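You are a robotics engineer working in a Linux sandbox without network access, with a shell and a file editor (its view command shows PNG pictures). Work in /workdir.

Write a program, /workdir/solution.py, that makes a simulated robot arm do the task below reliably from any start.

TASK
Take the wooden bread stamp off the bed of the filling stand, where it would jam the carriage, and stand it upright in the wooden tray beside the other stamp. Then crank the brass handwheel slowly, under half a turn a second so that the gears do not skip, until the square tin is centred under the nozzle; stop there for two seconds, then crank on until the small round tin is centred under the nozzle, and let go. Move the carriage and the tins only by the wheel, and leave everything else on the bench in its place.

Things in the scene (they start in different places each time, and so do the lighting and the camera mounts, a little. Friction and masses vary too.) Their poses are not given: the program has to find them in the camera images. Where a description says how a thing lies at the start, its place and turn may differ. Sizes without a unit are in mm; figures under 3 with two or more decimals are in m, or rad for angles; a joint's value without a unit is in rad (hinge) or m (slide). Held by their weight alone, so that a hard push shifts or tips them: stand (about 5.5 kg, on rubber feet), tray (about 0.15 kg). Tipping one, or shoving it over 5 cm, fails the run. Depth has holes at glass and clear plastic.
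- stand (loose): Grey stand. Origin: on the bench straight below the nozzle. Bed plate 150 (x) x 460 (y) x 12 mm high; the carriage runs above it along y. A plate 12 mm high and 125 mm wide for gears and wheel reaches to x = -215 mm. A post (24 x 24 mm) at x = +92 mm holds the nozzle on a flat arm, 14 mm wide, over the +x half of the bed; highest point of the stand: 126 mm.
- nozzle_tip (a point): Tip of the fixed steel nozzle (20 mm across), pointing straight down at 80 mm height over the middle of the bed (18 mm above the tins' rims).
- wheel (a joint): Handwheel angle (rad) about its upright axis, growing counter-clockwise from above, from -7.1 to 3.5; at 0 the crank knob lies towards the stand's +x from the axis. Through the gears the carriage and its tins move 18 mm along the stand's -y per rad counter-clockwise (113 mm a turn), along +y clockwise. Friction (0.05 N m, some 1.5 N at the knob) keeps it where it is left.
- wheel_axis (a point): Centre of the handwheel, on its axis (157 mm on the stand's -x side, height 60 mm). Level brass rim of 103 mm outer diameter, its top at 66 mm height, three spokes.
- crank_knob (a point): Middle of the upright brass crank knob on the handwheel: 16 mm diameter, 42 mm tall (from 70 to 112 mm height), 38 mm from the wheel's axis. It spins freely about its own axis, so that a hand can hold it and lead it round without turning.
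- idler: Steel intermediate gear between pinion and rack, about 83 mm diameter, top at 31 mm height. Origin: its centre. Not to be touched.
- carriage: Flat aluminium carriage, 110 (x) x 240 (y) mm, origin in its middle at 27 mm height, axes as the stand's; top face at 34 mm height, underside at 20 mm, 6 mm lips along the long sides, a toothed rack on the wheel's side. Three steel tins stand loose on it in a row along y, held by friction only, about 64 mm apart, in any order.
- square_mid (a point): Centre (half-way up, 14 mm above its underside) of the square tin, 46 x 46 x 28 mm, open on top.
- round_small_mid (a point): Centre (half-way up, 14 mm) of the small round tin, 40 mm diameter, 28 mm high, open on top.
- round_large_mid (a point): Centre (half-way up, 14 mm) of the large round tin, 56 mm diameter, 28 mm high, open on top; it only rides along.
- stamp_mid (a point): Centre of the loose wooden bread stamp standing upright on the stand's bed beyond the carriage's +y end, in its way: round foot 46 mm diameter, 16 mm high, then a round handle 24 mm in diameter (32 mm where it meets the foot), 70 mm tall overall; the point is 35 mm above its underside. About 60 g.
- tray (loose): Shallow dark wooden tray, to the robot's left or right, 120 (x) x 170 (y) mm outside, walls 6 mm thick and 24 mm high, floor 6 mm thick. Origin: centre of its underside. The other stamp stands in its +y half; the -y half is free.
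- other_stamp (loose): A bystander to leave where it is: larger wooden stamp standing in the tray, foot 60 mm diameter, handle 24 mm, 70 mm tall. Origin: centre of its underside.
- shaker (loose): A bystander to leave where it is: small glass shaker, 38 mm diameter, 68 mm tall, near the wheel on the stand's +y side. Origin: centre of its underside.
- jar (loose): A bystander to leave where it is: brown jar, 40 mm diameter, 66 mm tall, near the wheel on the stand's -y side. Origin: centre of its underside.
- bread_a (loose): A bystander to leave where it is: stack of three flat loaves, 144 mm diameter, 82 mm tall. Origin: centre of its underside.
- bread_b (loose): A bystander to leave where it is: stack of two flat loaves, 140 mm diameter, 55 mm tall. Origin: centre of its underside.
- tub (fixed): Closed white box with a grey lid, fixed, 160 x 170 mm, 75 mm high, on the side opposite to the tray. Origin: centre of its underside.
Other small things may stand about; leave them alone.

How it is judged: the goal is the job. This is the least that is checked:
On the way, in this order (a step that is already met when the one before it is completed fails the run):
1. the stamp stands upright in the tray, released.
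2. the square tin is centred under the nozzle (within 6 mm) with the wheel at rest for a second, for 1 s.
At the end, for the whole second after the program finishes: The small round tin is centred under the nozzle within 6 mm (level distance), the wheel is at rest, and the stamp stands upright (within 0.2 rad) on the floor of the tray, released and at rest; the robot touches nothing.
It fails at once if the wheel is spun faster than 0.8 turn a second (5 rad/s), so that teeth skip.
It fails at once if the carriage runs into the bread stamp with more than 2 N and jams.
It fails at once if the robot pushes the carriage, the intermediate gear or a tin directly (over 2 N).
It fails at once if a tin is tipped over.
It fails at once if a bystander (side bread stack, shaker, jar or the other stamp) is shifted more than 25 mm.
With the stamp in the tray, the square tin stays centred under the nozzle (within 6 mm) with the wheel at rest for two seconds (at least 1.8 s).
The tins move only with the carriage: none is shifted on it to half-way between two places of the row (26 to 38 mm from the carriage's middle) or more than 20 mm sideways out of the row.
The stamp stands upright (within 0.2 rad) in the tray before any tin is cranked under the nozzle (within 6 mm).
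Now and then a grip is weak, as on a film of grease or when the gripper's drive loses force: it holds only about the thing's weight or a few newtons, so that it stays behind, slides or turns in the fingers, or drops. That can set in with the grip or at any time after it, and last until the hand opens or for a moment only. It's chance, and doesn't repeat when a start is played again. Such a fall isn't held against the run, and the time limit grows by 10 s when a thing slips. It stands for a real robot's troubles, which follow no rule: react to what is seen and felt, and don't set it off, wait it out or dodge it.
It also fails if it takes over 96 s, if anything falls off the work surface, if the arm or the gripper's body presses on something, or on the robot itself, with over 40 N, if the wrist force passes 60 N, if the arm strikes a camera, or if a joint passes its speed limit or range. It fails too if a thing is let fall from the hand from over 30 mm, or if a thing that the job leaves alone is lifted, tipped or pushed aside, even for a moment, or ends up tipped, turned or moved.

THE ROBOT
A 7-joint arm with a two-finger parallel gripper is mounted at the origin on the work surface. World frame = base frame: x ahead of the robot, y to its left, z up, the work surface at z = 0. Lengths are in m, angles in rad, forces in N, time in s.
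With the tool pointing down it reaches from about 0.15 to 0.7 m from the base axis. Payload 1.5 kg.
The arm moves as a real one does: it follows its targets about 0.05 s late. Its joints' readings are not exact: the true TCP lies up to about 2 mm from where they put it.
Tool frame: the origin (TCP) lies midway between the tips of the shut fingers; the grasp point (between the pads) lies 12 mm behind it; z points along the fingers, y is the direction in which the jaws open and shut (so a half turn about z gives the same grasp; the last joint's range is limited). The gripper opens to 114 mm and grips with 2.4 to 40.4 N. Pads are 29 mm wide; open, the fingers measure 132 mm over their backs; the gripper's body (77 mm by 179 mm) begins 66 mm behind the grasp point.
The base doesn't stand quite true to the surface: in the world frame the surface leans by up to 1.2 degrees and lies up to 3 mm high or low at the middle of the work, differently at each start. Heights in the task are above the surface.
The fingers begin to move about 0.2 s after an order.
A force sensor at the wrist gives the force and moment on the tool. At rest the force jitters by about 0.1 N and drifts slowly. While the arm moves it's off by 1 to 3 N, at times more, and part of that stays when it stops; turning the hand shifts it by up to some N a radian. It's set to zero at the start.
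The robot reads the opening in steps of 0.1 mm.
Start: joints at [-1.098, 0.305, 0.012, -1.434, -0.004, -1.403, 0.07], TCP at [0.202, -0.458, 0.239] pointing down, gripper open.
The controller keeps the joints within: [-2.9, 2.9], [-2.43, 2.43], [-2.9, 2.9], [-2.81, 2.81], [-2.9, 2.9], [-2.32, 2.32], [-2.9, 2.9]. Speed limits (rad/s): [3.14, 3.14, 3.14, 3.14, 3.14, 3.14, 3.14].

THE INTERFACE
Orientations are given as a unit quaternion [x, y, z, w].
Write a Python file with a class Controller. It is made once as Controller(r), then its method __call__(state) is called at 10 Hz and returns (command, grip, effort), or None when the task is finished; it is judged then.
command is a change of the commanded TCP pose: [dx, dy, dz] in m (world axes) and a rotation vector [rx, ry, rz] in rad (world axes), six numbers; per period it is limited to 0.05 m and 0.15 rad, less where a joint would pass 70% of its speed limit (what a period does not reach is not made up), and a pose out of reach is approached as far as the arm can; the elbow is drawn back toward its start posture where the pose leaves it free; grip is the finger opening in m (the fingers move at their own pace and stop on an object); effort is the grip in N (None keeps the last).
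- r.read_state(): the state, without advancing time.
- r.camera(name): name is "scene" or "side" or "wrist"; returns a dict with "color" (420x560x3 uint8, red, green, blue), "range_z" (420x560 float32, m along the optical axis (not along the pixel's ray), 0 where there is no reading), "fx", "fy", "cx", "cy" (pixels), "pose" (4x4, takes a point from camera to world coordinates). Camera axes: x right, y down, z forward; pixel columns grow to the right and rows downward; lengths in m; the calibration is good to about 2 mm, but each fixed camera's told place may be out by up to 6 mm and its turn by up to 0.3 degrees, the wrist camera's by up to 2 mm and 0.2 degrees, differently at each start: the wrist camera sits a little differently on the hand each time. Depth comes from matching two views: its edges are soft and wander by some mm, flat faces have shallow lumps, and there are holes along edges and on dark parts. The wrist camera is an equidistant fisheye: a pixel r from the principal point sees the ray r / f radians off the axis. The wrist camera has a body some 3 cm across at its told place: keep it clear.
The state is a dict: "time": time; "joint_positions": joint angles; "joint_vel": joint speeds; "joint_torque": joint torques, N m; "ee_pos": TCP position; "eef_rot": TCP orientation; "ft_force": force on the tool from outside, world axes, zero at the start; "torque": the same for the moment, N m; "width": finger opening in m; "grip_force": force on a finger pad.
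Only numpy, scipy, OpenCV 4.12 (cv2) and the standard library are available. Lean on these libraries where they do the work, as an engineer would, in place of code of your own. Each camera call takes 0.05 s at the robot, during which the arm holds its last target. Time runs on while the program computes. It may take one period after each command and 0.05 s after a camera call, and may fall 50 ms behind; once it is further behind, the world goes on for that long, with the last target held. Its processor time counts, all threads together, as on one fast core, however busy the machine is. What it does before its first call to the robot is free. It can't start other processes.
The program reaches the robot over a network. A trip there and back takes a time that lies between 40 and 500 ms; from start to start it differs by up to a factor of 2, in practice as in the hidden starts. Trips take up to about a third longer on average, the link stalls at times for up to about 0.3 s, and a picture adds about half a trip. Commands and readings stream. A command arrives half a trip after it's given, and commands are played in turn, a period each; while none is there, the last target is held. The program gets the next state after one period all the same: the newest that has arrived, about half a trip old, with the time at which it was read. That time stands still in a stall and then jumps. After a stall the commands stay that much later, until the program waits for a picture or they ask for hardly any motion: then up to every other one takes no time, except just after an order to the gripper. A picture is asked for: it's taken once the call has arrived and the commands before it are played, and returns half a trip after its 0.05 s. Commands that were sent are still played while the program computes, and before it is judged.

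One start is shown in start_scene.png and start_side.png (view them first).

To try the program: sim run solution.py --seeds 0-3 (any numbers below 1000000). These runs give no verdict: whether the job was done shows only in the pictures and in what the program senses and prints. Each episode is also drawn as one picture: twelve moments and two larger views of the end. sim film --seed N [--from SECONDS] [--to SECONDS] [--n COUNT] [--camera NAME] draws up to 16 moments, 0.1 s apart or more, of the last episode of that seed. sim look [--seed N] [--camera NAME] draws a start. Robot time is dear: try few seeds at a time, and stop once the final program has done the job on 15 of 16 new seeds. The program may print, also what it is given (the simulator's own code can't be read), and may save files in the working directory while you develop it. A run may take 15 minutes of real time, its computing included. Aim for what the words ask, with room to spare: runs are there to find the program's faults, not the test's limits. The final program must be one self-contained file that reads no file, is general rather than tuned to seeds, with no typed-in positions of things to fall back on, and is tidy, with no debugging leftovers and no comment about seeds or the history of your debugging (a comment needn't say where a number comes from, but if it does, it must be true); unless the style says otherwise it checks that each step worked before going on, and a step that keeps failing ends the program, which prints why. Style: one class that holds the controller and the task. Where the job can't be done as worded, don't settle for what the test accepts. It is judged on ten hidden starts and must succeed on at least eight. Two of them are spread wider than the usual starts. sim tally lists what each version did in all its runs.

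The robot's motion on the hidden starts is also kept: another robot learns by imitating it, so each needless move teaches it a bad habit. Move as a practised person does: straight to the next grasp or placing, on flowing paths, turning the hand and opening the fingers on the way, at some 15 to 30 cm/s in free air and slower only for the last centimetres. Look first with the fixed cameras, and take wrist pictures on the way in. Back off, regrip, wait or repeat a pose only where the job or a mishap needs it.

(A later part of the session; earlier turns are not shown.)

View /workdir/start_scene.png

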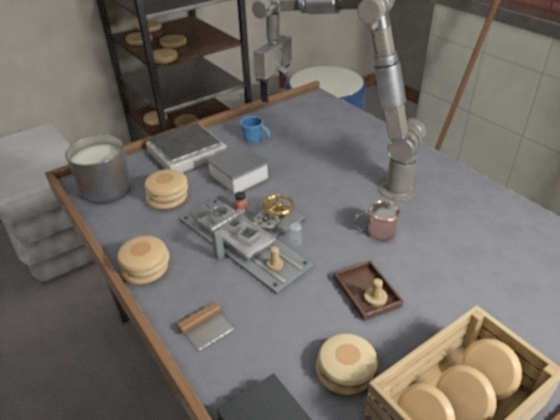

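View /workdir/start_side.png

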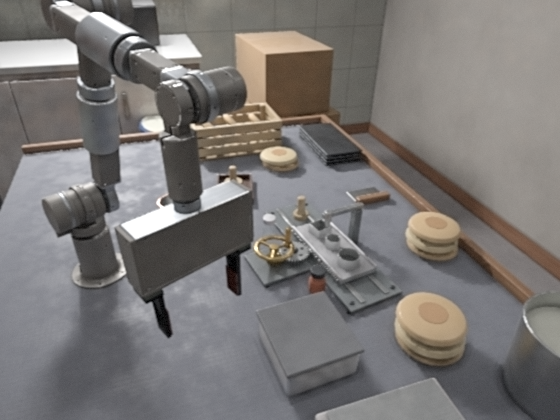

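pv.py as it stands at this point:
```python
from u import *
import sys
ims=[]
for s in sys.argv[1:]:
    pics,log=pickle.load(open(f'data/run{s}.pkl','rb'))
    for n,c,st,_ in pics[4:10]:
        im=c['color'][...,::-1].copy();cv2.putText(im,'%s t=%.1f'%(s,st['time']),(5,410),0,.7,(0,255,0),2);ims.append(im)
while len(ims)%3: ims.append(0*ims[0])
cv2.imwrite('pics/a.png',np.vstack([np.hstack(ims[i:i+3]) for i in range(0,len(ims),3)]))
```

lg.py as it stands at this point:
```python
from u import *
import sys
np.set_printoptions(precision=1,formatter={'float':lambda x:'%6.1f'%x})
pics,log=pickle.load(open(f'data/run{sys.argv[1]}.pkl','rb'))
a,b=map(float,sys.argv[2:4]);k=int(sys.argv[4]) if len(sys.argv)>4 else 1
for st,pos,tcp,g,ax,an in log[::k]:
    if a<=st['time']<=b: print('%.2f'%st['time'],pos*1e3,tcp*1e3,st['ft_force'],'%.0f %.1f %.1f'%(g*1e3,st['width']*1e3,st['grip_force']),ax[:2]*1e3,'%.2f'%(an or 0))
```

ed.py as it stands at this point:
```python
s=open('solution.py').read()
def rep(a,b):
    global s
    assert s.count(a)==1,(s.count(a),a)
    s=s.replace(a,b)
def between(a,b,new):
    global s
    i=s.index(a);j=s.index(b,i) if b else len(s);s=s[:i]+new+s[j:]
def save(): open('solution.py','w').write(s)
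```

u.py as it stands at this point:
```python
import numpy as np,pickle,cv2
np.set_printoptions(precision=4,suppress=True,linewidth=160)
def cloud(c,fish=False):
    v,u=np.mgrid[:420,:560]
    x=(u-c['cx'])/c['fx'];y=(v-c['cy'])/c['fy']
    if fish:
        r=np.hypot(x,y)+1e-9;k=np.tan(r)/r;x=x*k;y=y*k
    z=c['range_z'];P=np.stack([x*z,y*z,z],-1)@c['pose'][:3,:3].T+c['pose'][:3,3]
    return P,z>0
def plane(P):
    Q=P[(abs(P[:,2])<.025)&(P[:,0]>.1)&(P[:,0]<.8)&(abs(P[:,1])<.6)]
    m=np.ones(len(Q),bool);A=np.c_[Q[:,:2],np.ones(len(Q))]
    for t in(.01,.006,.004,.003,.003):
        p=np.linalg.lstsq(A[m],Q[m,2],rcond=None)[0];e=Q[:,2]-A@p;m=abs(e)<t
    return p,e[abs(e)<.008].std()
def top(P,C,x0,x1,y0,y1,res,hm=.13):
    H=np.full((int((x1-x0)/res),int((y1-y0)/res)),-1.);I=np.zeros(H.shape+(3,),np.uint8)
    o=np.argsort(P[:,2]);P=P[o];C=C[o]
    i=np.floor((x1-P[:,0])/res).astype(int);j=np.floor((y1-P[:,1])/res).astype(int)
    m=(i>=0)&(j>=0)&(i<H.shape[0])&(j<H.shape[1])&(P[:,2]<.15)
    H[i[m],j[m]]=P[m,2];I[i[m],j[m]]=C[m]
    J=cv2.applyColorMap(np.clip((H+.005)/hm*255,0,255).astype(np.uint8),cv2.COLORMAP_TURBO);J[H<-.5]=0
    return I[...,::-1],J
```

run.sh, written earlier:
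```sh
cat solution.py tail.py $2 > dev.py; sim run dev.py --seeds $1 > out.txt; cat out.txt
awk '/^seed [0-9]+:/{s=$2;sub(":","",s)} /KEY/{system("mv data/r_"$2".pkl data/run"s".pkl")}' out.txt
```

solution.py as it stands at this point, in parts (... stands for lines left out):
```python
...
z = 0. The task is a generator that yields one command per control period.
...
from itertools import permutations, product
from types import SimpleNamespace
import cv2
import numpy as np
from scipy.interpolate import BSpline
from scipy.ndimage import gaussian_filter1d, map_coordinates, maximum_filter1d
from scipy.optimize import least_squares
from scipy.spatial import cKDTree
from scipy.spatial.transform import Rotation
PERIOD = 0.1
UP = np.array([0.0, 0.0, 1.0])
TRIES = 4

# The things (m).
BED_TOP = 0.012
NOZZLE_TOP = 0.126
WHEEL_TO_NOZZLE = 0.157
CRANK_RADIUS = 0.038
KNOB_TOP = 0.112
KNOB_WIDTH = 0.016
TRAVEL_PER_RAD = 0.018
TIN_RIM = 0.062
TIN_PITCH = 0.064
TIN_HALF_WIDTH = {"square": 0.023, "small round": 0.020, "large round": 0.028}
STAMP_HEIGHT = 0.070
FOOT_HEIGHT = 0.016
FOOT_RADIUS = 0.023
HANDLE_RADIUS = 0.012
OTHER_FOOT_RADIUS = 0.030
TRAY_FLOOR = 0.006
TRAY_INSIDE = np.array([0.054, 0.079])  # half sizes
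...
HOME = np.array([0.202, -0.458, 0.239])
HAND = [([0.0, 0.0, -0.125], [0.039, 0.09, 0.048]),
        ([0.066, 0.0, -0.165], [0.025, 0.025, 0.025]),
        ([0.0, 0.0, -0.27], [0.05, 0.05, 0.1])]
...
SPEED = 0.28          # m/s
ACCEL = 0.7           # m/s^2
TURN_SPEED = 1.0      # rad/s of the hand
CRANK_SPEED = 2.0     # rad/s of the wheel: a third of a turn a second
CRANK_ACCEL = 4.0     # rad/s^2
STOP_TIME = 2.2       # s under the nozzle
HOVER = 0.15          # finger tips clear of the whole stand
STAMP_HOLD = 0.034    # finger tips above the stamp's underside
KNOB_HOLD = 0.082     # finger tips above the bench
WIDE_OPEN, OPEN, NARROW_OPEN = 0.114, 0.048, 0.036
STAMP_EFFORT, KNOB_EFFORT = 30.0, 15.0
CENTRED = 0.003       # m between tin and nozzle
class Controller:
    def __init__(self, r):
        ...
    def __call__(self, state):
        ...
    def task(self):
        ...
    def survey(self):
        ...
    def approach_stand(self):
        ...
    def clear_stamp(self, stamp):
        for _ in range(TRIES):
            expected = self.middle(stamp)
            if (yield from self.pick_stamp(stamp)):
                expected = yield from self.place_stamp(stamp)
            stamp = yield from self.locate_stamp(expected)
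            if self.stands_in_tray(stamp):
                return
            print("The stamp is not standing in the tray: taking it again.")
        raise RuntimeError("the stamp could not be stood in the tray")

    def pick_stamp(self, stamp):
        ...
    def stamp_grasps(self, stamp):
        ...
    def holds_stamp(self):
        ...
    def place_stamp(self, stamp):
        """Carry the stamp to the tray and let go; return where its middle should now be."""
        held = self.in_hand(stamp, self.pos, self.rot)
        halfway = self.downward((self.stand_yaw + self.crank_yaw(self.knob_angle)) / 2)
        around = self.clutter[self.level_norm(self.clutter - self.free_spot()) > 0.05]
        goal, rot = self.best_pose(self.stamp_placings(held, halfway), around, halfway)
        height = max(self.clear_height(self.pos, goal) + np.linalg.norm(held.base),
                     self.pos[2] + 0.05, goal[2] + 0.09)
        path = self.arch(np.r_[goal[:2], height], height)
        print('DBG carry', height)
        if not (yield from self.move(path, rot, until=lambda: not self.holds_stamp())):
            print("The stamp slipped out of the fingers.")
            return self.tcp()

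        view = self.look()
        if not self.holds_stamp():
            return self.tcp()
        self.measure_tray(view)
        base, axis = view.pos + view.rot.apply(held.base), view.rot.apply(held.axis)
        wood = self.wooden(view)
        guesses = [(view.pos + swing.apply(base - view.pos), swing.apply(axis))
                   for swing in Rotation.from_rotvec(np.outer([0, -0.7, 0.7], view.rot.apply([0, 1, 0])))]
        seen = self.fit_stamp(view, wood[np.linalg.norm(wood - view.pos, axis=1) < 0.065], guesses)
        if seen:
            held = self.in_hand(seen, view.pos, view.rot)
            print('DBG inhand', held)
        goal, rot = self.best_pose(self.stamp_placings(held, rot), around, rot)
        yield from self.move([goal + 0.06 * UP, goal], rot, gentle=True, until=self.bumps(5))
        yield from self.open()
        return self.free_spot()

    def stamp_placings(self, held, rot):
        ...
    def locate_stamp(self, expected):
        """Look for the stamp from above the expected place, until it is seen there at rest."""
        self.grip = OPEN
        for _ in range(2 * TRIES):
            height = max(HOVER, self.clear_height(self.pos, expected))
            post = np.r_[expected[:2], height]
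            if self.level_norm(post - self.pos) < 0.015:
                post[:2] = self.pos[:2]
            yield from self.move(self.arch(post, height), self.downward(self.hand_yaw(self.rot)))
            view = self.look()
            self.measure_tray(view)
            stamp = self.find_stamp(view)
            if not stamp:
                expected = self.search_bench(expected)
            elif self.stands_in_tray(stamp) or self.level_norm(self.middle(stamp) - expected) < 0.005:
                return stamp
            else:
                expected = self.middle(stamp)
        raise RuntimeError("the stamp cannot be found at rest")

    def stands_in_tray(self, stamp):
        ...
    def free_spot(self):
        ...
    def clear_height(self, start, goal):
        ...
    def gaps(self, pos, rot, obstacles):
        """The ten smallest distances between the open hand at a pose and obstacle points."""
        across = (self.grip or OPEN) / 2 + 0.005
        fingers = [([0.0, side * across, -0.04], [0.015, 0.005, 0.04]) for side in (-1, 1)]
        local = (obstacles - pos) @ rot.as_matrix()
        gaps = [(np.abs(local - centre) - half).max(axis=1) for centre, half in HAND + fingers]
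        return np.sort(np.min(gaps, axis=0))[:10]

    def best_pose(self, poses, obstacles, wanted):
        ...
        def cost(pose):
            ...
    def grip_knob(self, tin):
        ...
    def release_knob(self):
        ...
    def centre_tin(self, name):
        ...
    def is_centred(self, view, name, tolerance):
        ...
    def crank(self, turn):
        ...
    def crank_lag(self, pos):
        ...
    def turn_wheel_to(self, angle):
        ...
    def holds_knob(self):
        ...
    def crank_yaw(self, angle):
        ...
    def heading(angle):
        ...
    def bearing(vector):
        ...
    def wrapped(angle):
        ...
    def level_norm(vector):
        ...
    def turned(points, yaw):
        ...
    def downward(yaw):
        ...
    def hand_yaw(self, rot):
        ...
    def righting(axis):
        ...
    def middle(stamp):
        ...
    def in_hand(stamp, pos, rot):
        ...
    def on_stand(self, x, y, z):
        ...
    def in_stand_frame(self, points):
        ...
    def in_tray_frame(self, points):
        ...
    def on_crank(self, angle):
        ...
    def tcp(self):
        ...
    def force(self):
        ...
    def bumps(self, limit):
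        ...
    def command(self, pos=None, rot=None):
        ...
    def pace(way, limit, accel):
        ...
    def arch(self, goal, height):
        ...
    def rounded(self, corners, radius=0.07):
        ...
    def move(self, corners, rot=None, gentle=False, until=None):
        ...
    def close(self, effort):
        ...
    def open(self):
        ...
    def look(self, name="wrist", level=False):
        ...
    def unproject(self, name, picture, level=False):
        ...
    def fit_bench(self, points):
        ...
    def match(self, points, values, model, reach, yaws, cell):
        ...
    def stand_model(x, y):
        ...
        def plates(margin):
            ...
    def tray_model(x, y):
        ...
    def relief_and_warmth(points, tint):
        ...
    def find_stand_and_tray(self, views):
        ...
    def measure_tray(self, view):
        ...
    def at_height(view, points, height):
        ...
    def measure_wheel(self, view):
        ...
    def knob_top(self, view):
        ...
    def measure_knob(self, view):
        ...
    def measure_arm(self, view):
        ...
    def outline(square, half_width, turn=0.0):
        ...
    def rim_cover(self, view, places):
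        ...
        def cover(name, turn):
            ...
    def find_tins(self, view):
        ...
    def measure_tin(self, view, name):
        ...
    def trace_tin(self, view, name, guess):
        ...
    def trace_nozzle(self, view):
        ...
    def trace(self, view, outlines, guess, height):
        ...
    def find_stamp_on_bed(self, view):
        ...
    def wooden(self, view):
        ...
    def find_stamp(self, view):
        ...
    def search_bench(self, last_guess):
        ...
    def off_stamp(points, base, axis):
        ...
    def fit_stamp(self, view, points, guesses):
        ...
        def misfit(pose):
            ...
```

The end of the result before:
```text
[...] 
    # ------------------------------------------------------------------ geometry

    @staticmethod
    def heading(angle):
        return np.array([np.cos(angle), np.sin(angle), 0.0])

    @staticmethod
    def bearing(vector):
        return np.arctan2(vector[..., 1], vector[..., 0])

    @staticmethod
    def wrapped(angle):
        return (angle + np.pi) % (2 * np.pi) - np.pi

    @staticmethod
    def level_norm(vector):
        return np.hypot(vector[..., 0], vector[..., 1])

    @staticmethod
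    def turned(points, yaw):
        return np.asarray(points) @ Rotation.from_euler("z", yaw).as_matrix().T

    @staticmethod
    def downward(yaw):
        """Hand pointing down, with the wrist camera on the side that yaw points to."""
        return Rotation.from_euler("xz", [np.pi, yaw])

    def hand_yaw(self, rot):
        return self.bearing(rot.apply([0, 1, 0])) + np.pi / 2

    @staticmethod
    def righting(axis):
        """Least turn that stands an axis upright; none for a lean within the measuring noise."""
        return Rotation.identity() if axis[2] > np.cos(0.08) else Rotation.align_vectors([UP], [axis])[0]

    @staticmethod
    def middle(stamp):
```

```bash
cd /workdir; sed -i 's/pics\[4:10\]/pics[4:7]/' pv.py; python3 pv.py 4 15; python3 lg.py 15 11.5 15 2; sed -n 420,900p solution.py
```

View /workdir/pics/a.png

```text
11.51 [ 519.8 -160.9  117.4] [ 515.5 -159.6  147.7] [   0.8   -0.7    2.0] 36 37.2 0.0 [ 448.6  -58.0] 0.06
11.70 [ 519.8 -160.9   92.7] [ 518.1 -160.1  128.1] [  -0.7   -0.1    1.0] 36 36.0 0.0 [ 448.6  -58.0] 0.06
11.91 [ 519.5 -160.8   68.0] [ 520.1 -160.8  102.0] [  -2.2   -0.4    0.7] 36 36.0 0.0 [ 448.6  -58.0] 0.06
12.12 [ 515.7 -159.9   43.7] [ 520.8 -161.1   75.3] [  -0.3   -0.6    0.4] 36 36.0 0.0 [ 448.6  -58.0] 0.06
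12.32 [ 510.2 -158.5   36.4] [ 518.2 -160.4   55.8] [  -3.2    0.6   11.4] 48 36.0 0.0 [ 448.6  -58.0] 0.06
12.52 [ 510.2 -158.5   56.7] [ 511.7 -157.6   32.9] [  -0.5    0.9    0.0] 48 36.0 0.6 [ 448.6  -58.0] 0.06
12.71 [ 510.2 -158.5   78.5] [ 508.2 -157.3   42.6] [   1.0    0.5   -1.4] 48 39.8 0.2 [ 448.6  -58.0] 0.06
12.91 [ 510.2 -158.5  100.2] [ 510.8 -159.2   67.5] [   0.9   -0.7   -1.6] 48 47.8 0.0 [ 448.6  -58.0] 0.06
13.11 [ 510.1 -158.4  121.9] [ 510.8 -159.3   91.1] [  -0.6   -0.4    0.1] 48 48.0 0.0 [ 448.6  -58.0] 0.06
13.32 [ 508.4 -158.0  143.6] [ 510.1 -159.1  115.3] [  -0.4   -0.4    1.1] 48 48.0 0.0 [ 448.6  -58.0] 0.06
13.47 [ 495.1 -154.6  150.0] [ 509.5 -158.9  132.9] [   0.8   -0.9   -1.3] 48 48.0 0.0 [ 448.6  -58.0] 0.06
13.72 [ 494.8 -155.3  150.0] [ 491.7 -153.7  149.7] [   2.1   -0.9   -0.5] 36 48.0 0.0 [ 448.6  -58.0] 0.06
14.48 [ 514.3 -165.8  149.9] [ 491.5 -153.4  149.7] [  -0.6    0.1    0.1] 36 48.0 0.0 [ 448.6  -58.0] 0.06
14.68 [ 524.4 -171.2  136.5] [ 506.6 -161.5  151.0] [  -0.1    0.1    0.7] 36 41.8 0.0 [ 448.6  -58.0] 0.06
14.89 [ 525.6 -171.9  110.4] [ 521.6 -169.9  143.4] [  -0.6    0.3    1.7] 36 36.1 0.0 [ 448.6  -58.0] 0.06
    def middle(stamp):
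        return stamp.base + STAMP_HEIGHT / 2 * stamp.axis

    @staticmethod
    def in_hand(stamp, pos, rot):
        return SimpleNamespace(base=rot.inv().apply(stamp.base - pos), axis=rot.inv().apply(stamp.axis))

    def on_stand(self, x, y, z):
        return self.axis + self.turned([x + WHEEL_TO_NOZZLE, y, z], self.stand_yaw)

    def in_stand_frame(self, points):
        return self.turned(points - self.on_stand(0, 0, 0), -self.stand_yaw)

    def in_tray_frame(self, points):
        return self.turned(points - self.tray, -self.tray_yaw)

    def on_crank(self, angle):
        return self.axis + self.give + CRANK_RADIUS * self.heading(angle) + KNOB_HOLD * UP

    # ------------------------------------------------------------------ the arm

    def tcp(self):
        return self.bench_turn.apply(self.state["ee_pos"] - self.bench_origin, inverse=True)

    def force(self):
        return self.bench_turn.apply(np.array(self.state["ft_force"]), inverse=True)

    def bumps(self, limit):
        """A test for whether the hand has since come down on something with `limit` newtons."""
        before = self.force()[2]
        return lambda: self.force()[2] - before > limit

    def command(self, pos=None, rot=None):
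        pos = self.pos if pos is None else pos
        rot = self.rot if rot is None else rot
        change = self.bench_turn.apply([pos - self.pos, (rot * self.rot.inv()).as_rotvec()])
        self.pos, self.rot = pos, rot
        return change.ravel(), self.grip, self.effort

    @staticmethod
    def pace(way, limit, accel):
        """Distance reached after each period along a way with speed limits, from rest to rest."""
        limit = np.r_[0.0, limit[1:-1], 0.0]
        speed = np.sqrt(np.min(limit ** 2 + 2 * accel * np.abs(way[:, None] - way), axis=1))
        time = np.r_[0.0, np.cumsum(2 * np.diff(way) / (speed[1:] + speed[:-1] + 1e-9))]
        count = max(1, int(np.ceil(time[-1] / PERIOD)))
        return np.interp(np.linspace(0, time[-1], count + 1)[1:], time, way)

    def arch(self, goal, height):
        """Corners of a path that rises to a height, crosses above it and comes straight down."""
        over = np.r_[goal[:2], max(height, goal[2])]
        return [np.r_[self.pos[:2], max(height, self.pos[2])], over, goal]

    def rounded(self, corners, radius=0.07):
        """Points along the path from the hand through the corners, with the corners rounded."""
        guide = [self.pos]
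        for corner in corners:
            start, length = guide[-1], np.linalg.norm(corner - guide[-1])
            if length > 1e-6:
                inset = (corner - start) * min(radius / length, 0.45)
                guide += [start + inset, corner - inset, corner]
        if len(guide) == 1:
            return np.array(guide * 3)
        knots = np.r_[0, 0, 0, np.linspace(0, 1, len(guide) - 2), 1, 1, 1]
        return BSpline(knots, guide, 3)(np.linspace(0, 1, 200))

    def move(self, corners, rot=None, gentle=False, until=None):
        """Flow along a path, turning the hand on the way; False if `until` cut it short."""
        path = self.rounded(corners)
        way = np.r_[0.0, np.cumsum(np.linalg.norm(np.diff(path, axis=0), axis=1) + 1e-9)]
        first = self.rot
        turn = np.zeros(3) if rot is None else (rot * first.inv()).as_rotvec()
        if way[-1] < 0.001:
            return True
        margin = min(0.03, 0.15 * way[-1])
        span = way[-1] - 2 * margin
        limit = np.full(len(way), min(SPEED, TURN_SPEED * span / (1.5 * np.linalg.norm(turn) + 1e-9)))
        bend = np.linalg.norm(np.gradient(np.gradient(path, way, axis=0), way, axis=0), axis=1)
        limit = np.minimum(limit, np.sqrt(ACCEL / np.clip(gaussian_filter1d(bend, 3), 1, 100)))
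        if gentle:
            limit = np.minimum(limit, 0.03 + 4.0 * (way[-1] - way))
        for done in self.pace(way, limit, ACCEL):
            if until and until():
                return False
            share = np.clip((done - margin) / span, 0, 1)
            yield self.command(np.array([np.interp(done, way, line) for line in path.T]),
                               Rotation.from_rotvec(turn * share ** 2 * (3 - 2 * share)) * first)
        return True

    def close(self, effort):
        """Close the fingers and wait until they have stopped."""
        self.grip, self.effort = 0.0, effort
        for _ in range(25):
            before = self.state
            yield self.command()
            width, squeeze = self.state["width"], self.state["grip_force"]
            still = self.state["time"] > before["time"] and abs(width - before["width"]) < 0.0005
            if width < 0.005 or (width < 0.034 and (squeeze > 0.8 * effort or still)):
                return

    def open(self):
        """Open the fingers and wait until they are clear of what they held."""
        self.grip = OPEN
        for _ in range(25):
            if self.state["width"] > 0.029 and self.state["grip_force"] < 1:
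                return
            yield self.command()
        raise RuntimeError("the fingers do not open")

    # ------------------------------------------------------------------ pictures

    def look(self, name="wrist", level=False):
        """Take a picture; with `level`, the bench frame is fitted to it anew."""
        picture = self.r.camera(name)
        self.state = self.r.read_state()
        view = self.unproject(name, picture, level)
        if name == "wrist":
            view.pos = view.eye + view.axes @ self.hand_in_eye[:3, 3]
            view.rot = Rotation.from_matrix(view.axes @ self.hand_in_eye[:3, :3])
            print('DBG look %.1f'%self.state['time'], view.pos - self.pos, (view.rot * self.rot.inv()).magnitude())
            if np.linalg.norm(view.pos - self.pos) > 0.015 or (view.rot * self.rot.inv()).magnitude() > 0.08:
                self.pos, self.rot = view.pos, view.rot  # a command was not reached
        return view

    def unproject(self, name, picture, level=False):
        """Points over the bench with their tint (redness, yellowness) against the grey bench."""
        if name not in self.rays:
            rows, cols = np.indices(picture["range_z"].shape)
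            x, y = (cols - picture["cx"]) / picture["fx"], (rows - picture["cy"]) / picture["fy"]
            off_axis = np.hypot(x, y) + 1e-9
            stretch = np.tan(off_axis) / off_axis if name == "wrist" else 1.0
            self.rays[name] = np.dstack([x * stretch, y * stretch, np.ones_like(x)]).reshape(-1, 3)
        depth, pose = picture["range_z"].ravel(), np.asarray(picture["pose"])
        points = (self.rays[name] * depth[:, None]) @ pose[:3, :3].T + pose[:3, 3]
        keep = ((depth > 0) & (points[:, 0] > 0) & (self.level_norm(points) < 0.9)
                & (np.abs(points[:, 2] - 0.12) < 0.16))
        points = points[keep]
        if level:
            self.fit_bench(points[::11])
        to_bench = self.bench_turn.as_matrix()
        points = (points - self.bench_origin) @ to_bench
        rgb = picture["color"].reshape(-1, 3)[keep].astype(np.float32) + 4
        bare = rgb[::11][np.abs(points[::11, 2]) < 0.004]
        if len(bare) > 100:
            rgb /= np.median(bare, axis=0)
        steps = cv2.morphologyEx(picture["range_z"], cv2.MORPH_GRADIENT, np.ones((3, 3), np.uint8))
        return SimpleNamespace(picture=picture, points=points, solid=steps.ravel()[keep] < 0.025 * depth[keep],
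                               tint=(rgb[:, :2] - rgb[:, 1:]) / rgb[:, :1],
                               eye=(pose[:3, 3] - self.bench_origin) @ to_bench,
                               axes=to_bench.T @ pose[:3, :3])

    def fit_bench(self, points):
        """Level the bench frame on the lowest large plane among points in the world frame."""
        points = points[np.abs(points[:, 2]) < 0.025]
        terms = np.c_[points[:, :2], np.ones(len(points))]
        chosen = np.ones(len(points), bool)
        for below, above in [(0.03, 0.001)] * 3 + [(0.006, 0.003)] * 2 + [(0.004, 0.004)] * 3:
            plane = np.linalg.lstsq(terms[chosen], points[chosen, 2], rcond=None)[0]
            rise = points[:, 2] - terms @ plane
            chosen = (rise > -below) & (rise < above)
        turn, origin = Rotation.from_rotvec([plane[1], -plane[0], 0.0]), plane[2] * UP
        self.pos = turn.inv().apply(self.bench_turn.apply(self.pos) + self.bench_origin - origin)
        self.rot = turn.inv() * self.bench_turn * self.rot
        self.bench_turn, self.bench_origin = turn, origin

    def match(self, points, values, model, reach, yaws, cell):
        """Place, yaw and mean square misfit at which a top-view model fits the points' values.

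        model(x, y) gives a mask and the values expected within `reach` of the thing's origin.
        """
        corner = points[:, :2].min(axis=0) - reach / 2
        index = ((points[:, :2] - corner) / cell).astype(int)
        half = int(reach / cell)
        shape = np.maximum(index.max(axis=0) + half // 2 + 1, 2 * half + 1)
        flat = np.ravel_multi_index(index.T, shape)
        count = np.bincount(flat, minlength=shape.prod())
        means = np.array([np.bincount(flat, v, shape.prod()) / np.maximum(count, 1) for v in values])
        unseen_cost = 1.0 * (count == 0)
        layers = np.vstack([(means ** 2).sum(axis=0) + unseen_cost, -2 * means, count > 0])
        image = np.ascontiguousarray(layers.T.reshape(*shape, -1), np.float32)
        steps = np.arange(-half, half + 1) * cell
        grid = np.stack(np.meshgrid(steps, steps, [0.0], indexing="ij"), axis=-1)[:, :, 0]
        fits = []
        for yaw in yaws:
            local = self.turned(grid, -yaw)
            mask, *expected = model(local[..., 0], local[..., 1])
            pattern = np.dstack([mask, *expected, np.square(expected).sum(axis=0)]) * mask[..., None]
            misfit = cv2.matchTemplate(image, np.float32(pattern / mask.sum()), cv2.TM_CCORR)
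            least, _, (col, row), _ = cv2.minMaxLoc(misfit)
            fits.append((np.r_[corner + (np.array([row, col]) + half + 0.5) * cell, 0.0], yaw, least))
        return min(fits, key=lambda fit: fit[2])

    @staticmethod
    def stand_model(x, y):
        """Mask, relief (in units of 20 mm) and warmth of the stand about its origin."""
        def plates(margin):
            return (((np.abs(x) < 0.075 + margin) & (np.abs(y) < 0.23 + margin))
                    | ((x < 0) & (x > -0.215 - margin) & (np.abs(y) < 0.0625 + margin)))
        wheel = np.hypot(x + WHEEL_TO_NOZZLE, y) < 0.052
        carriage = (np.abs(x) < 0.055) & (np.abs(y) < 0.12)
        idler = np.hypot(x + 0.1, y) < 0.042
        relief = np.select([wheel | carriage, idler, plates(0)], [0.04, 0.03, BED_TOP])
        return plates(0.025), relief / 0.02, 1.0 * wheel

    @staticmethod
    def tray_model(x, y):
        """Mask, relief (in units of 20 mm) and warmth of the tray about its origin."""
        out = np.maximum(np.abs(x) - TRAY_INSIDE[0], np.abs(y) - TRAY_INSIDE[1])
        stamp = np.hypot(x, y - 0.04) < 0.033
        relief = np.select([out < -0.001, out < 0.007], [TRAY_FLOOR, 0.022])
        return (out < 0.025) & ~stamp, relief / 0.02, 1.5 * (out < 0.006)

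    @staticmethod
    def relief_and_warmth(points, tint):
        return np.clip(points[:, 2], 0, 0.04) / 0.02, np.clip(tint.sum(axis=1) / 0.14 - 0.5, 0, 1.5)

    def find_stand_and_tray(self, views):
        usable = [(view.points[:, 2] < 0.15)
                  & (self.level_norm(view.points - view.eye) < 1.7 * view.eye[2]) for view in views]
        points = np.vstack([view.points[use] for view, use in zip(views, usable)])
        tint = np.vstack([view.tint[use] for view, use in zip(views, usable)])
        values = self.relief_and_warmth(points, tint)
        origin, self.stand_yaw, stand_misfit = self.match(
            points, values, self.stand_model, 0.27, np.arange(-1.2, 1.21, 0.08), 0.01)
        self.axis = origin - WHEEL_TO_NOZZLE * self.heading(self.stand_yaw)
        low = points[:, 2] < 0.03
        self.tray, self.tray_yaw, tray_misfit = self.match(
            points[low], self.relief_and_warmth(points[low], tint[low]), self.tray_model, 0.13,
            np.arange(-1.5, 1.51, 0.15), 0.008)
        print('DBG survey', origin, self.stand_yaw, stand_misfit, self.tray, self.tray_yaw, tray_misfit)
        if max(stand_misfit, tray_misfit) > 0.85:
            raise RuntimeError("the fixed cameras do not show both the stand and the tray")
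        self.other_stamp = self.tray + self.turned([0.0, 0.04, 0.0], self.tray_yaw)
        solid = np.concatenate([view.solid[use] for view, use in zip(views, usable)])
        self.clutter = points[solid & (points[:, 2] > 0.015)]
        self.first_wood = points[tint[:, 1] > 0.1]

    def measure_tray(self, view):
        """Refine the places of the tray and the other stamp, as far as the view shows them."""
        near = (self.level_norm(view.points - self.tray) < 0.15) & (view.points[:, 2] < 0.03)
        if near.sum() < 2000:
            return
        points = view.points[near]
        tray, yaw, misfit = self.match(points, self.relief_and_warmth(points, view.tint[near]),
                                       self.tray_model, 0.13, self.tray_yaw + np.arange(-0.25, 0.26, 0.05), 0.004)
        if misfit < 0.65 and self.level_norm(tray - self.tray) < 0.035:
            self.tray, self.tray_yaw = tray, yaw
        local = self.in_tray_frame(view.points) - [0.0, 0.04, TRAY_FLOOR + STAMP_HEIGHT]
        top = view.points[(self.level_norm(local) < 0.04) & (np.abs(local[:, 2]) < 0.005)]
        if len(top) > 150:
            self.other_stamp = np.median(top, axis=0)
        print('DBG tray', tray, yaw, misfit, len(top), self.in_tray_frame(self.other_stamp))

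    # ------------------------------------------------------------------ seeing the stand

    @staticmethod
    def at_height(view, points, height):
        """Points slid along their rays to a known height, which undoes the blur of the depth."""
        rays = points - view.eye
        return view.eye + rays * (height - view.eye[2]) / rays[:, 2:]

    def measure_wheel(self, view):
        brass = (np.abs(view.points[:, 2] - 0.04) < 0.032) & (view.tint[:, 1] > 0.2)
        rim = self.at_height(view, view.points[brass], 0.06)
        axis = self.axis
        for band in (0.035, 0.009):
            near = rim[np.abs(self.level_norm(rim - axis) - 0.047) < band, :2]
            if len(near) < 200:
                return False
            fit = least_squares(lambda centre: self.level_norm(near - centre) - 0.047, axis[:2],
                                loss="soft_l1", f_scale=0.004)
            axis = np.r_[fit.x, 0.0]
        self.axis = axis
        return True

    def knob_top(self, view):
        """Centre of the knob's top face, or None if it is not seen."""
        top = view.points[(np.abs(view.points[:, 2] - KNOB_TOP) < 0.006) & (view.tint[:, 1] > 0.1)]
        top = top[np.abs(self.level_norm(top - self.axis) - CRANK_RADIUS) < 0.016]
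        if len(top) < 40:
            return None
        return top[top[:, 2] > np.median(top[:, 2]) - 0.0015].mean(axis=0)

    def measure_knob(self, view):
        knob = self.knob_top(view)
        if knob is not None:
            self.turn_wheel_to(self.bearing(knob - self.axis))
        return knob is not None

    def measure_arm(self, view):
        """The stand's x axis runs from the wheel's axis along the top of the nozzle and its arm."""
        top = view.points[np.abs(view.points[:, 2] - 0.124) < 0.008]
        local = self.in_stand_frame(top)
        top = top[(np.abs(local[:, 0] - 0.01) < 0.04) & (np.abs(local[:, 1]) < 0.045)]
        if len(top) < 60:
            return False
        self.stand_yaw = np.mean(np.percentile(self.bearing(top - self.axis), [15, 85]))
        print('DBG nozzle', len(top), np.percentile(top[:,2],[10,50,90]), self.stand_yaw, self.on_stand(0,0,0))
        return True

    @staticmethod
    def outline(square, half_width, turn=0.0):
        """Points round a square or a circle about the origin, and their normals."""
        angles = (np.arange(64) + 0.5) * np.pi / 32
        facing = np.round(angles / (np.pi / 2)) * np.pi / 2 if square else angles
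        radii = half_width / np.cos(angles - facing)
        return (radii[:, None] * np.c_[np.cos(angles + turn), np.sin(angles + turn)],
                np.c_[np.cos(facing + turn), np.sin(facing + turn)])

    def rim_cover(self, view, places):
        """For each tin, the share of its rim that the depth picture shows at each place in the row."""
        cell, corner = 0.001, np.array([-0.05, -0.25])
        rims = self.in_stand_frame(view.points[np.abs(view.points[:, 2] - 0.059) < 0.009])
        counts = np.histogram2d(*rims[:, :2].T, bins=(100, 500), range=np.c_[corner, -corner])[0]
        distance = cell * cv2.distanceTransform(np.uint8(counts == 0), cv2.DIST_L2, 3)
        nearness = np.exp(-(distance / 0.002) ** 2)
        centres = np.stack(np.meshgrid(np.arange(-0.008, 0.009, 0.002), places, indexing="ij"), axis=-1)

        def cover(name, turn):
            wall = self.outline(name == "square", TIN_HALF_WIDTH[name] - 0.001, turn)[0]
            index = ((centres[:, :, None] + wall - corner) / cell).astype(int)
            return nearness[index[..., 0], index[..., 1].clip(0, 499)].mean(axis=2).max(axis=0)

        return {name: np.max([cover(name, turn) for turn in (np.arange(-0.75, 0.8, 0.125) if name == "square" else [0])],
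                             axis=0) for name in TIN_HALF_WIDTH}

    def find_tins(self, view):
        """Tell the three tins apart and measure each from the nozzle."""
        step = 0.002
        places = np.arange(-0.2, 0.2, step)
        cover = self.rim_cover(view, places)
        pitch, slack = round(TIN_PITCH / step), round(0.025 / step)
        nearby = {name: maximum_filter1d(cover[name], 2 * slack + 1) for name in cover}
        rows = {(a, b, c): np.roll(nearby[a], pitch) + cover[b] + np.roll(nearby[c], -pitch)
                for a, b, c in permutations(cover)}
        order = max(rows, key=lambda order: rows[order].max())
        print('DBG order', order, np.sort([s.max() for s in rows.values()]))
        middle = places[np.argmax(rows[order])]
        nozzle = self.trace_nozzle(view)
        tins = {}
        for slot, name in enumerate(order, -1):
            within = cover[name] * (np.abs(places - middle - slot * TIN_PITCH) <= slack * step)
            if within.max() < 0.4:
                return False
            tins[name] = self.trace_tin(view, name, places[np.argmax(within)]) - nozzle
        self.tins = tins
        return True

    def measure_tin(self, view, name):
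        """How far along the row a tin is from the nozzle, or None if it is not seen."""
        places = self.tins[name] + np.arange(-0.03, 0.03, 0.001)
        cover = self.rim_cover(view, places)[name]
        print('DBG check', name, 'predicted %.4f cover %.2f'%(self.tins[name], cover.max()))
        if cover.max() < 0.6:
            return None
        return self.trace_tin(view, name, places[np.argmax(cover)]) - self.trace_nozzle(view)

    def trace_tin(self, view, name, guess):
        """A tin's place along the stand's y, from the outer and inner edges of its rim."""
        turns = np.arange(-0.78, 0.78, 0.06) if name == "square" else [0.0]
        outlines = [np.hstack([self.outline(name == "square", TIN_HALF_WIDTH[name] - inset, turn)
                               for inset in (0.0, 0.002)]) for turn in turns]
        return self.trace(view, outlines, guess, TIN_RIM)

    def trace_nozzle(self, view):
        return self.trace(view, [self.outline(False, 0.009)], 0.0, NOZZLE_TOP)

    def trace(self, view, outlines, guess, height):
        """The stand's y, near a guess, where one of the level outlines lies on the colour edges.

        Colour edges are crisp where depth edges wander. The guess stands if the outline is
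        mostly out of the picture.
        """
        cell, half, search = 0.0005, 90, 12
        steps = np.arange(-half, half + 1) * cell
        plane = np.stack(np.meshgrid(steps, steps, [0.0], indexing="ij"), axis=-1)[:, :, 0]
        rays = (self.on_stand(0, guess, height) + self.turned(plane, self.stand_yaw) - view.eye) @ view.axes
        shrink = np.arctan2(self.level_norm(rays), rays[..., 2]) / (self.level_norm(rays) + 1e-9)
        picture = view.picture
        pixels = [rays[..., 1] * shrink * picture["fy"] + picture["cy"],
                  rays[..., 0] * shrink * picture["fx"] + picture["cx"]]
        grey = map_coordinates(np.float32(picture["color"][..., 1]), pixels, order=1, cval=np.nan)
        slope = np.dstack(np.gradient(grey))
        shifts = np.array(list(product(range(-search, search + 1), repeat=2)))
        fits = []
        for points, normals in outlines:
            index = shifts[:, None] + np.round(points / cell).astype(int) + half
            edge = np.sqrt(np.abs(np.einsum("spk,pk->sp", slope[index[..., 0], index[..., 1]], normals)))
            score = np.nan_to_num(edge, nan=np.nanmean(edge) if np.isfinite(edge).any() else 0.0).mean(axis=1)
            score = cv2.GaussianBlur(score.reshape(2 * search + 1, -1), (0, 0), 1.2).ravel()
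            best = np.argmax(score)
            fits.append((score[best], shifts[best, 1] * cell, np.isfinite(edge[best]).mean(), shifts[best, 0] * cell))
        print('DBG trace %.3f guess %.4f'%(height, guess), np.array(max(fits)))
        _, shift, in_sight, _ = max(fits)
        return guess + shift if in_sight > 0.22 else guess

    # ------------------------------------------------------------------ seeing the stamp

    def find_stamp_on_bed(self, view):
        """The stamp at its starting place; its tint is noted so that it is known again."""
        warm = view.tint[:, 1] > 0.07
        points, tint = view.points[warm], view.tint[warm]
        local = self.in_stand_frame(points)
        on_bed = np.all(np.abs(local - [0.0, 0.16, 0.055]) < [0.07, 0.08, 0.037], axis=1)
        top = points[on_bed & (local[:, 2] > BED_TOP + STAMP_HEIGHT - 0.01)]
        if len(top) < 30:
            return None
        base = np.r_[np.median(top[:, :2], axis=0), BED_TOP]
        own = on_bed & (self.level_norm(points - base) < 0.035)
        self.wood = np.median(tint[own], axis=0)
        self.first_wood = self.first_wood[self.level_norm(self.first_wood - base) > 0.06]
        return self.fit_stamp(view, points[own], [(base, UP)])

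    def wooden(self, view):
        """Points with the stamp's tint; highlights lose their redness first."""
        redness, yellowness = (view.tint - self.wood).T
        return view.points[(np.abs(yellowness) < 0.07) & (redness - yellowness < 0.06)]

    def find_stamp(self, view):
        """The stamp, standing or fallen, among the wooden things in a wrist view, or None."""
        wood = self.wooden(view)
        wood = wood[(wood[:, 2] < 0.14) & (self.level_norm(wood - self.other_stamp) > OTHER_FOOT_RADIUS + 0.004)]
        if len(wood) < 150:
            return None
        cells = ((wood[:, :2] - wood[:, :2].min(axis=0)) / 0.004).astype(int)
        counts = np.zeros(cells.max(axis=0) + 1, int)
        np.add.at(counts, tuple(cells.T), 1)
        labels = cv2.connectedComponents(cv2.dilate(np.uint8(counts > 7), None))[1][tuple(cells.T)]
        blobs = [wood[labels == label] for label in np.flatnonzero(np.bincount(labels) > 300) if label]
        for blob in sorted(blobs, key=lambda blob: self.level_norm(blob.mean(axis=0) - view.pos))[:4]:
            centre, top = blob.mean(axis=0), np.percentile(blob[:, 2], 97)
            if np.percentile(self.level_norm(blob - centre), 90) > 0.05:
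                continue
            stamp = self.fit_stamp(view, blob, [(np.r_[centre[:2], top - STAMP_HEIGHT], UP)])
            if not (stamp and self.stands_in_tray(stamp)):
                axes = [self.heading(angle) - 0.2 * UP for angle in np.arange(8) * np.pi / 4]
                guesses = [(np.r_[centre[:2], top - FOOT_RADIUS] - 0.027 * axis, axis) for axis in axes]
                stamp = self.fit_stamp(view, blob, guesses + ([(stamp.base, stamp.axis)] if stamp else []))
            if stamp and self.level_norm(self.middle(stamp) - self.other_stamp) > 0.025:
                return stamp
        return None

    def search_bench(self, last_guess):
        """Where the fixed cameras now show wood that was not there at the start."""
        wood = np.vstack([self.wooden(self.look(name)) for name in ("scene", "side")])
        wood = wood[(wood[:, 2] < 0.13) & (self.level_norm(wood) < 0.75)]
        wood = wood[cKDTree(self.first_wood).query(wood)[0] > 0.015]
        if len(wood) > 20:
            crowd = cKDTree(wood).query_ball_point(wood, 0.03, return_length=True)
            if crowd.max() > 20:
                return wood[np.argmax(crowd)]
        return last_guess - 0.05 * self.heading(self.hand_yaw(self.rot))  # what the hand hides

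    @staticmethod
    def off_stamp(points, base, axis):
        """Signed distance of points from the surface of the stamp."""
        height = (points - base) @ axis
        radius = np.linalg.norm(points - base - height[:, None] * axis, axis=1)
        parts = []
        for part_radius, top in ((FOOT_RADIUS, FOOT_HEIGHT), (HANDLE_RADIUS, STAMP_HEIGHT)):
            side, end = radius - part_radius + 0.001, np.abs(height - top / 2) - top / 2
            parts.append(np.hypot(np.maximum(side, 0), np.maximum(end, 0))
                         + np.minimum(np.maximum(side, end), 0))
        return np.minimum(*parts)

    def fit_stamp(self, view, points, guesses):
        """The stamp (centre of its underside, axis, points round it) that fits best, or None."""
        if len(points) < 150:
            return None
        points = points[::len(points) // 400 + 1]

        def misfit(pose):
            length = np.linalg.norm(pose[3:])
            return np.r_[self.off_stamp(points, pose[:3], pose[3:] / length), length - 0.03]

        fit = min((least_squares(misfit, np.r_[base, 0.03 * axis], loss="cauchy", f_scale=0.002,
                                 x_scale=0.01, max_nfev=30) for base, axis in guesses),
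                  key=lambda fit: fit.cost)
        base, axis = fit.x[:3], fit.x[3:] / np.linalg.norm(fit.x[3:])
        print('DBG stamp fit', base, axis, np.mean(np.abs(fit.fun) < 0.003))
        if np.mean(np.abs(fit.fun) < 0.003) < 0.6:
```

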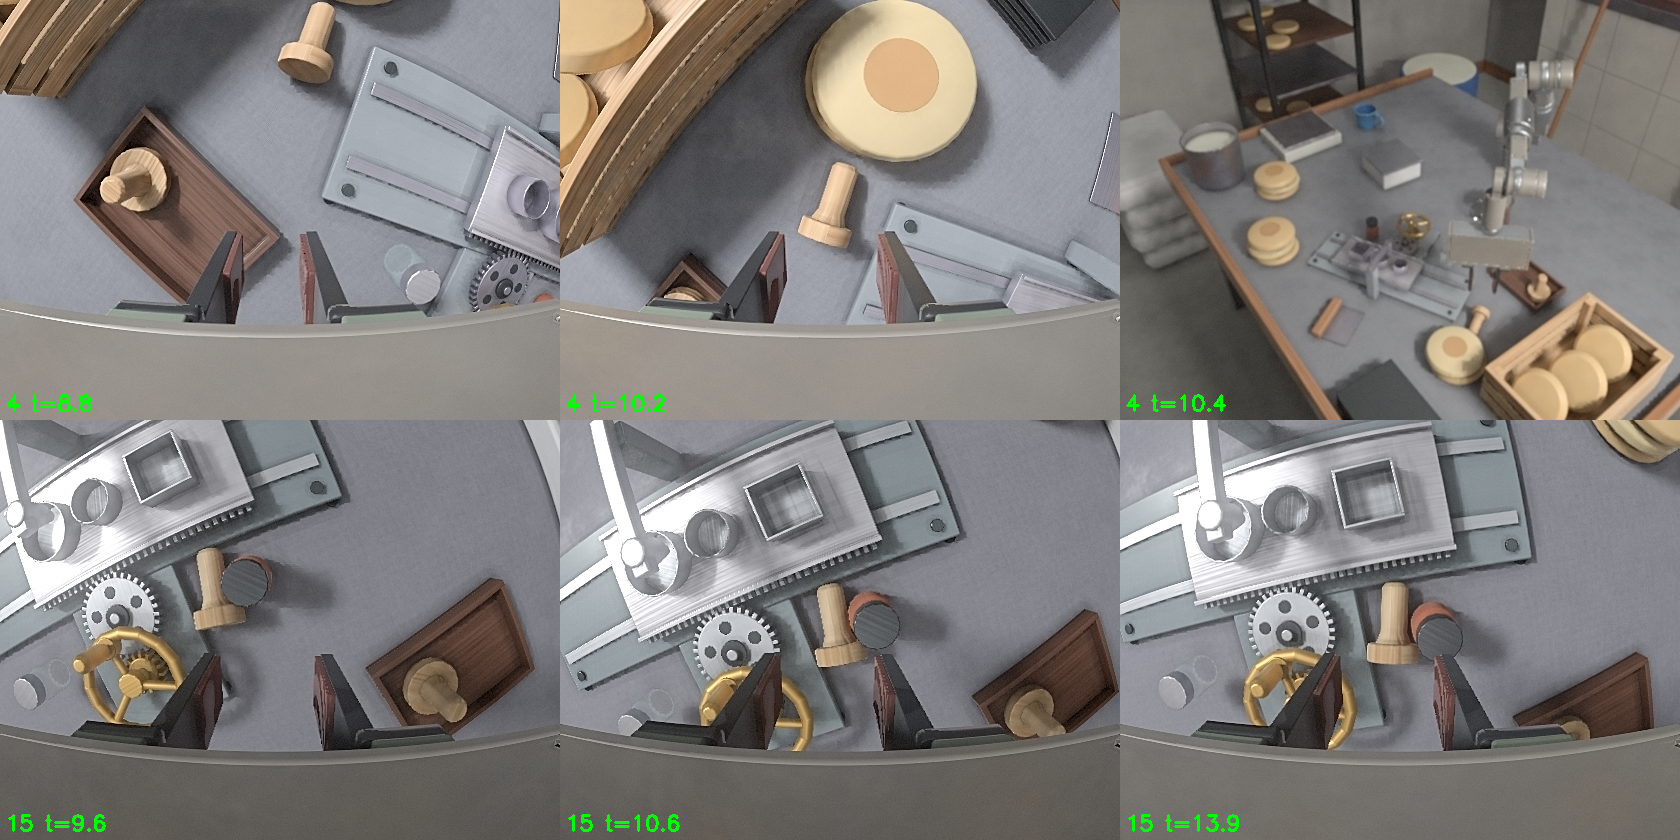

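```bash
cd /workdir; python3 - <<'E'
import ed
from ed import *
between("    def find_stamp(self","            centre, top = blob",'''    @staticmethod
    def blobs(points):
        """The larger groups of points that hang together when seen from above."""
        if len(points) == 0:
            return []
        cells = ((points[:, :2] - points[:, :2].min(axis=0)) / 0.004).astype(int)
        counts = np.zeros(cells.max(axis=0) + 1, int)
        np.add.at(counts, tuple(cells.T), 1)
        labels = cv2.connectedComponents(cv2.dilate(np.uint8(counts > 7), None))[1][tuple(cells.T)]
        return [points[labels == label] for label in np.flatnonzero(np.bincount(labels) > 300) if label]

    def find_stamp(self, view):
        """The stamp, standing or fallen, among the wooden things in a wrist view, or None."""
        wood = self.wooden(view)
        apart = self.level_norm(wood - self.other_stamp) > OTHER_FOOT_RADIUS + 0.004
        wood = wood[apart & (wood[:, 2] < 0.14)]
        return self.stamp_among(view, wood) or self.stamp_among(view, self.new_wood(wood))

    def new_wood(self, wood):
        """The points that are not where a loaf or other warm-coloured thing stood at the start."""
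        distance = cKDTree(self.first_wood[:, :2]).query(wood[:, :2], distance_upper_bound=0.01)[0]
        return wood[np.isinf(distance)]

    def stamp_among(self, view, wood):
        blobs = sorted(self.blobs(wood), key=lambda blob: self.level_norm(blob.mean(axis=0) - view.pos))
        for blob in blobs[:4]:
''')
rep('''        wood = wood[(wood[:, 2] < 0.13) & (self.level_norm(wood) < 0.75)]
        wood = wood[cKDTree(self.first_wood).query(wood)[0] > 0.015]
''','''        wood = self.new_wood(wood[(wood[:, 2] < 0.13) & (self.level_norm(wood) < 0.75)])
''')
rep('''        yield from self.move([goal + 0.06 * UP, goal], rot, gentle=True, until=self.bumps(5))
''','''        touches, presses = self.bumps(5), self.bumps(15)
        yield from self.move([goal + 0.06 * UP, goal], rot, gentle=True,
                             until=lambda: presses() or (touches() and self.tcp()[2] < goal[2] + 0.02))
''')
rep('''        base, axis = view.pos + view.rot.apply(held.base), view.rot.apply(held.axis)
        wood = self.wooden(view)
        guesses = [(view.pos + swing.apply(base - view.pos), swing.apply(axis))
                   for swing in Rotation.from_rotvec(np.outer([0, -0.7, 0.7], view.rot.apply([0, 1, 0])))]
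        seen = self.fit_stamp(view, wood[np.linalg.norm(wood - view.pos, axis=1) < 0.065], guesses)
        if seen:
            held = self.in_hand(seen, view.pos, view.rot)
''','''        held = self.find_stamp_in_hand(view, held) or held
''')
rep('''    @staticmethod
    def blobs''','''    def find_stamp_in_hand(self, view, held):
        """How the stamp now sits in the fingers, where it may have slid or swung; None if unseen."""
        wood = self.wooden(view)
        swings = view.rot * Rotation.from_euler("y", [[0.0], [-0.7], [0.7]])
        guesses = [(view.pos + swing.apply(held.base), swing.apply(held.axis)) for swing in swings]
        stamp = self.fit_stamp(view, wood[np.linalg.norm(wood - view.pos, axis=1) < 0.065], guesses)
        return stamp and self.in_hand(stamp, view.pos, view.rot)

    @staticmethod
    def blobs''')
between("    def rim_cover","    def find_tins",'''    def rim_cover(self, view, name, places):
        """The share of a tin's rim that the depth picture shows, for each place along the row."""
        cell, corner = 0.001, np.array([-0.05, -0.25])
        rims = self.in_stand_frame(view.points[np.abs(view.points[:, 2] - 0.059) < 0.009])
        counts = np.histogram2d(*rims[:, :2].T, bins=(100, 500), range=np.c_[corner, -corner])[0]
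        distance = cell * cv2.distanceTransform(np.uint8(counts == 0), cv2.DIST_L2, 3)
        nearness = np.exp(-(distance / 0.002) ** 2)
        centres = np.stack(np.meshgrid(np.arange(-0.008, 0.009, 0.002), places, indexing="ij"), axis=-1)
        covers = []
        for turn in np.arange(-0.75, 0.8, 0.125) if name == "square" else [0.0]:
            wall = self.outline(name == "square", TIN_HALF_WIDTH[name] - 0.001, turn)[0]
            index = ((centres[:, :, None] + wall - corner) / cell).astype(int)
            covers.append(nearness[index[..., 0], index[..., 1].clip(0, 499)].mean(axis=2))
        return np.max(covers, axis=(0, 1))

''')
rep("cover = self.rim_cover(view, places)\n","cover = {name: self.rim_cover(view, name, places) for name in TIN_HALF_WIDTH}\n")
rep("self.rim_cover(view, places)[name]","self.rim_cover(view, name, places)")
rep("            score = np.nan_to_num(edge, nan=np.nanmean(edge) if np.isfinite(edge).any() else 0.0).mean(axis=1)\n","            seen = np.isfinite(edge)\n            score = np.where(seen, edge, edge[seen].mean() if seen.any() else 0.0).mean(axis=1)\n")
rep("np.isfinite(edge[best]).mean(), shifts[best, 0] * cell))","seen[best].mean()))")
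rep("_, shift, in_sight, _ =","_, shift, in_sight =")
rep('''        tray, yaw, misfit = self.match(points, self.relief_and_warmth(points, view.tint[near]),
                                       self.tray_model, 0.13, self.tray_yaw + np.arange(-0.25, 0.26, 0.05), 0.004)''','''        tray, yaw, misfit = self.match(
            points, self.relief_and_warmth(points, view.tint[near]), self.tray_model, 0.13,
            self.tray_yaw + np.arange(-0.25, 0.26, 0.05), 0.004)''')
rep("points=points, solid=steps","points=points,\n                               solid=steps")
rep('''        unseen_cost = 1.0 * (count == 0)
        layers = np.vstack([(means ** 2).sum(axis=0) + unseen_cost, -2 * means, count > 0])''','''        # The squared difference, expanded into a correlation; an unseen cell costs 1.
        layers = np.vstack([(means ** 2).sum(axis=0) + (count == 0), -2 * means, count > 0])''')
rep("            expected = self.middle(stamp)\n            if (yield","            expected = self.middle(stamp)\n            if (yield")
rep("        across = (self.grip or OPEN) / 2","        across = max(self.grip, NARROW_OPEN) / 2")
ed.s=ed.s.replace("0.047","RIM_RADIUS").replace("CRANK_RADIUS = 0.038\n","RIM_RADIUS = 0.047  # middle of the wheel's rim\nCRANK_RADIUS = 0.038\n")
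ed.s=''.join(l for l in ed.s.splitlines(True) if 'DBG' not in l)
save()
E
awk 'length>110{print FILENAME": "FNR}' solution.py; wc -l solution.py
python3 - <<'E'
from u import *
from solution import *
pics,log=pickle.load(open('data/run4.pkl','rb'));c=Controller(None);c.__dict__.update(pics[5][3]);v=c.unproject('wrist',pics[5][1]);v.pos=c.pos;st=c.find_stamp(v);print(st.base,st.axis)
c.look=lambda n:c.unproject(n,pics[6 if n=='scene' else 7][1]);print(c.search_bench(np.zeros(3)))
E
f(){ (cat fault.py; echo "DROP=$2;KNOB=$3")>f2.py; bash run.sh $1 f2.py | grep -vE "KEY|^1 run"; }; f 4 8 30
```

```text
solution.py: 263
911 solution.py
[0.5044 0.3827 0.027 ] [ 0.8736  0.4322 -0.2235]
[0.5263 0.3941 0.03  ]
seed 4: ran (41.43 s, 1.21 s of it while the program computed)
  peaks (forces smoothed over 0.04 s; joint_speed as a share of its limit): {'wrist_N': 16.22, 'joint_speed': 0.36}
  printed:
    The stamp slipped out of the fingers.
    The stamp is not standing in the tray: taking it again.
    The square tin is -1.0 mm from the nozzle.
    The small round tin is +3.5 mm from the nozzle.
    The small round tin is +3.0 mm from the nozzle.
    The small round tin is +3.0 mm from the nozzle.
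    The small round tin is +1.0 mm from the nozzle.
    The small round tin is -0.5 mm from the nozzle.
    Done.
seed 4 drawn, picture: /workdir/pics/film_38_4.png
```

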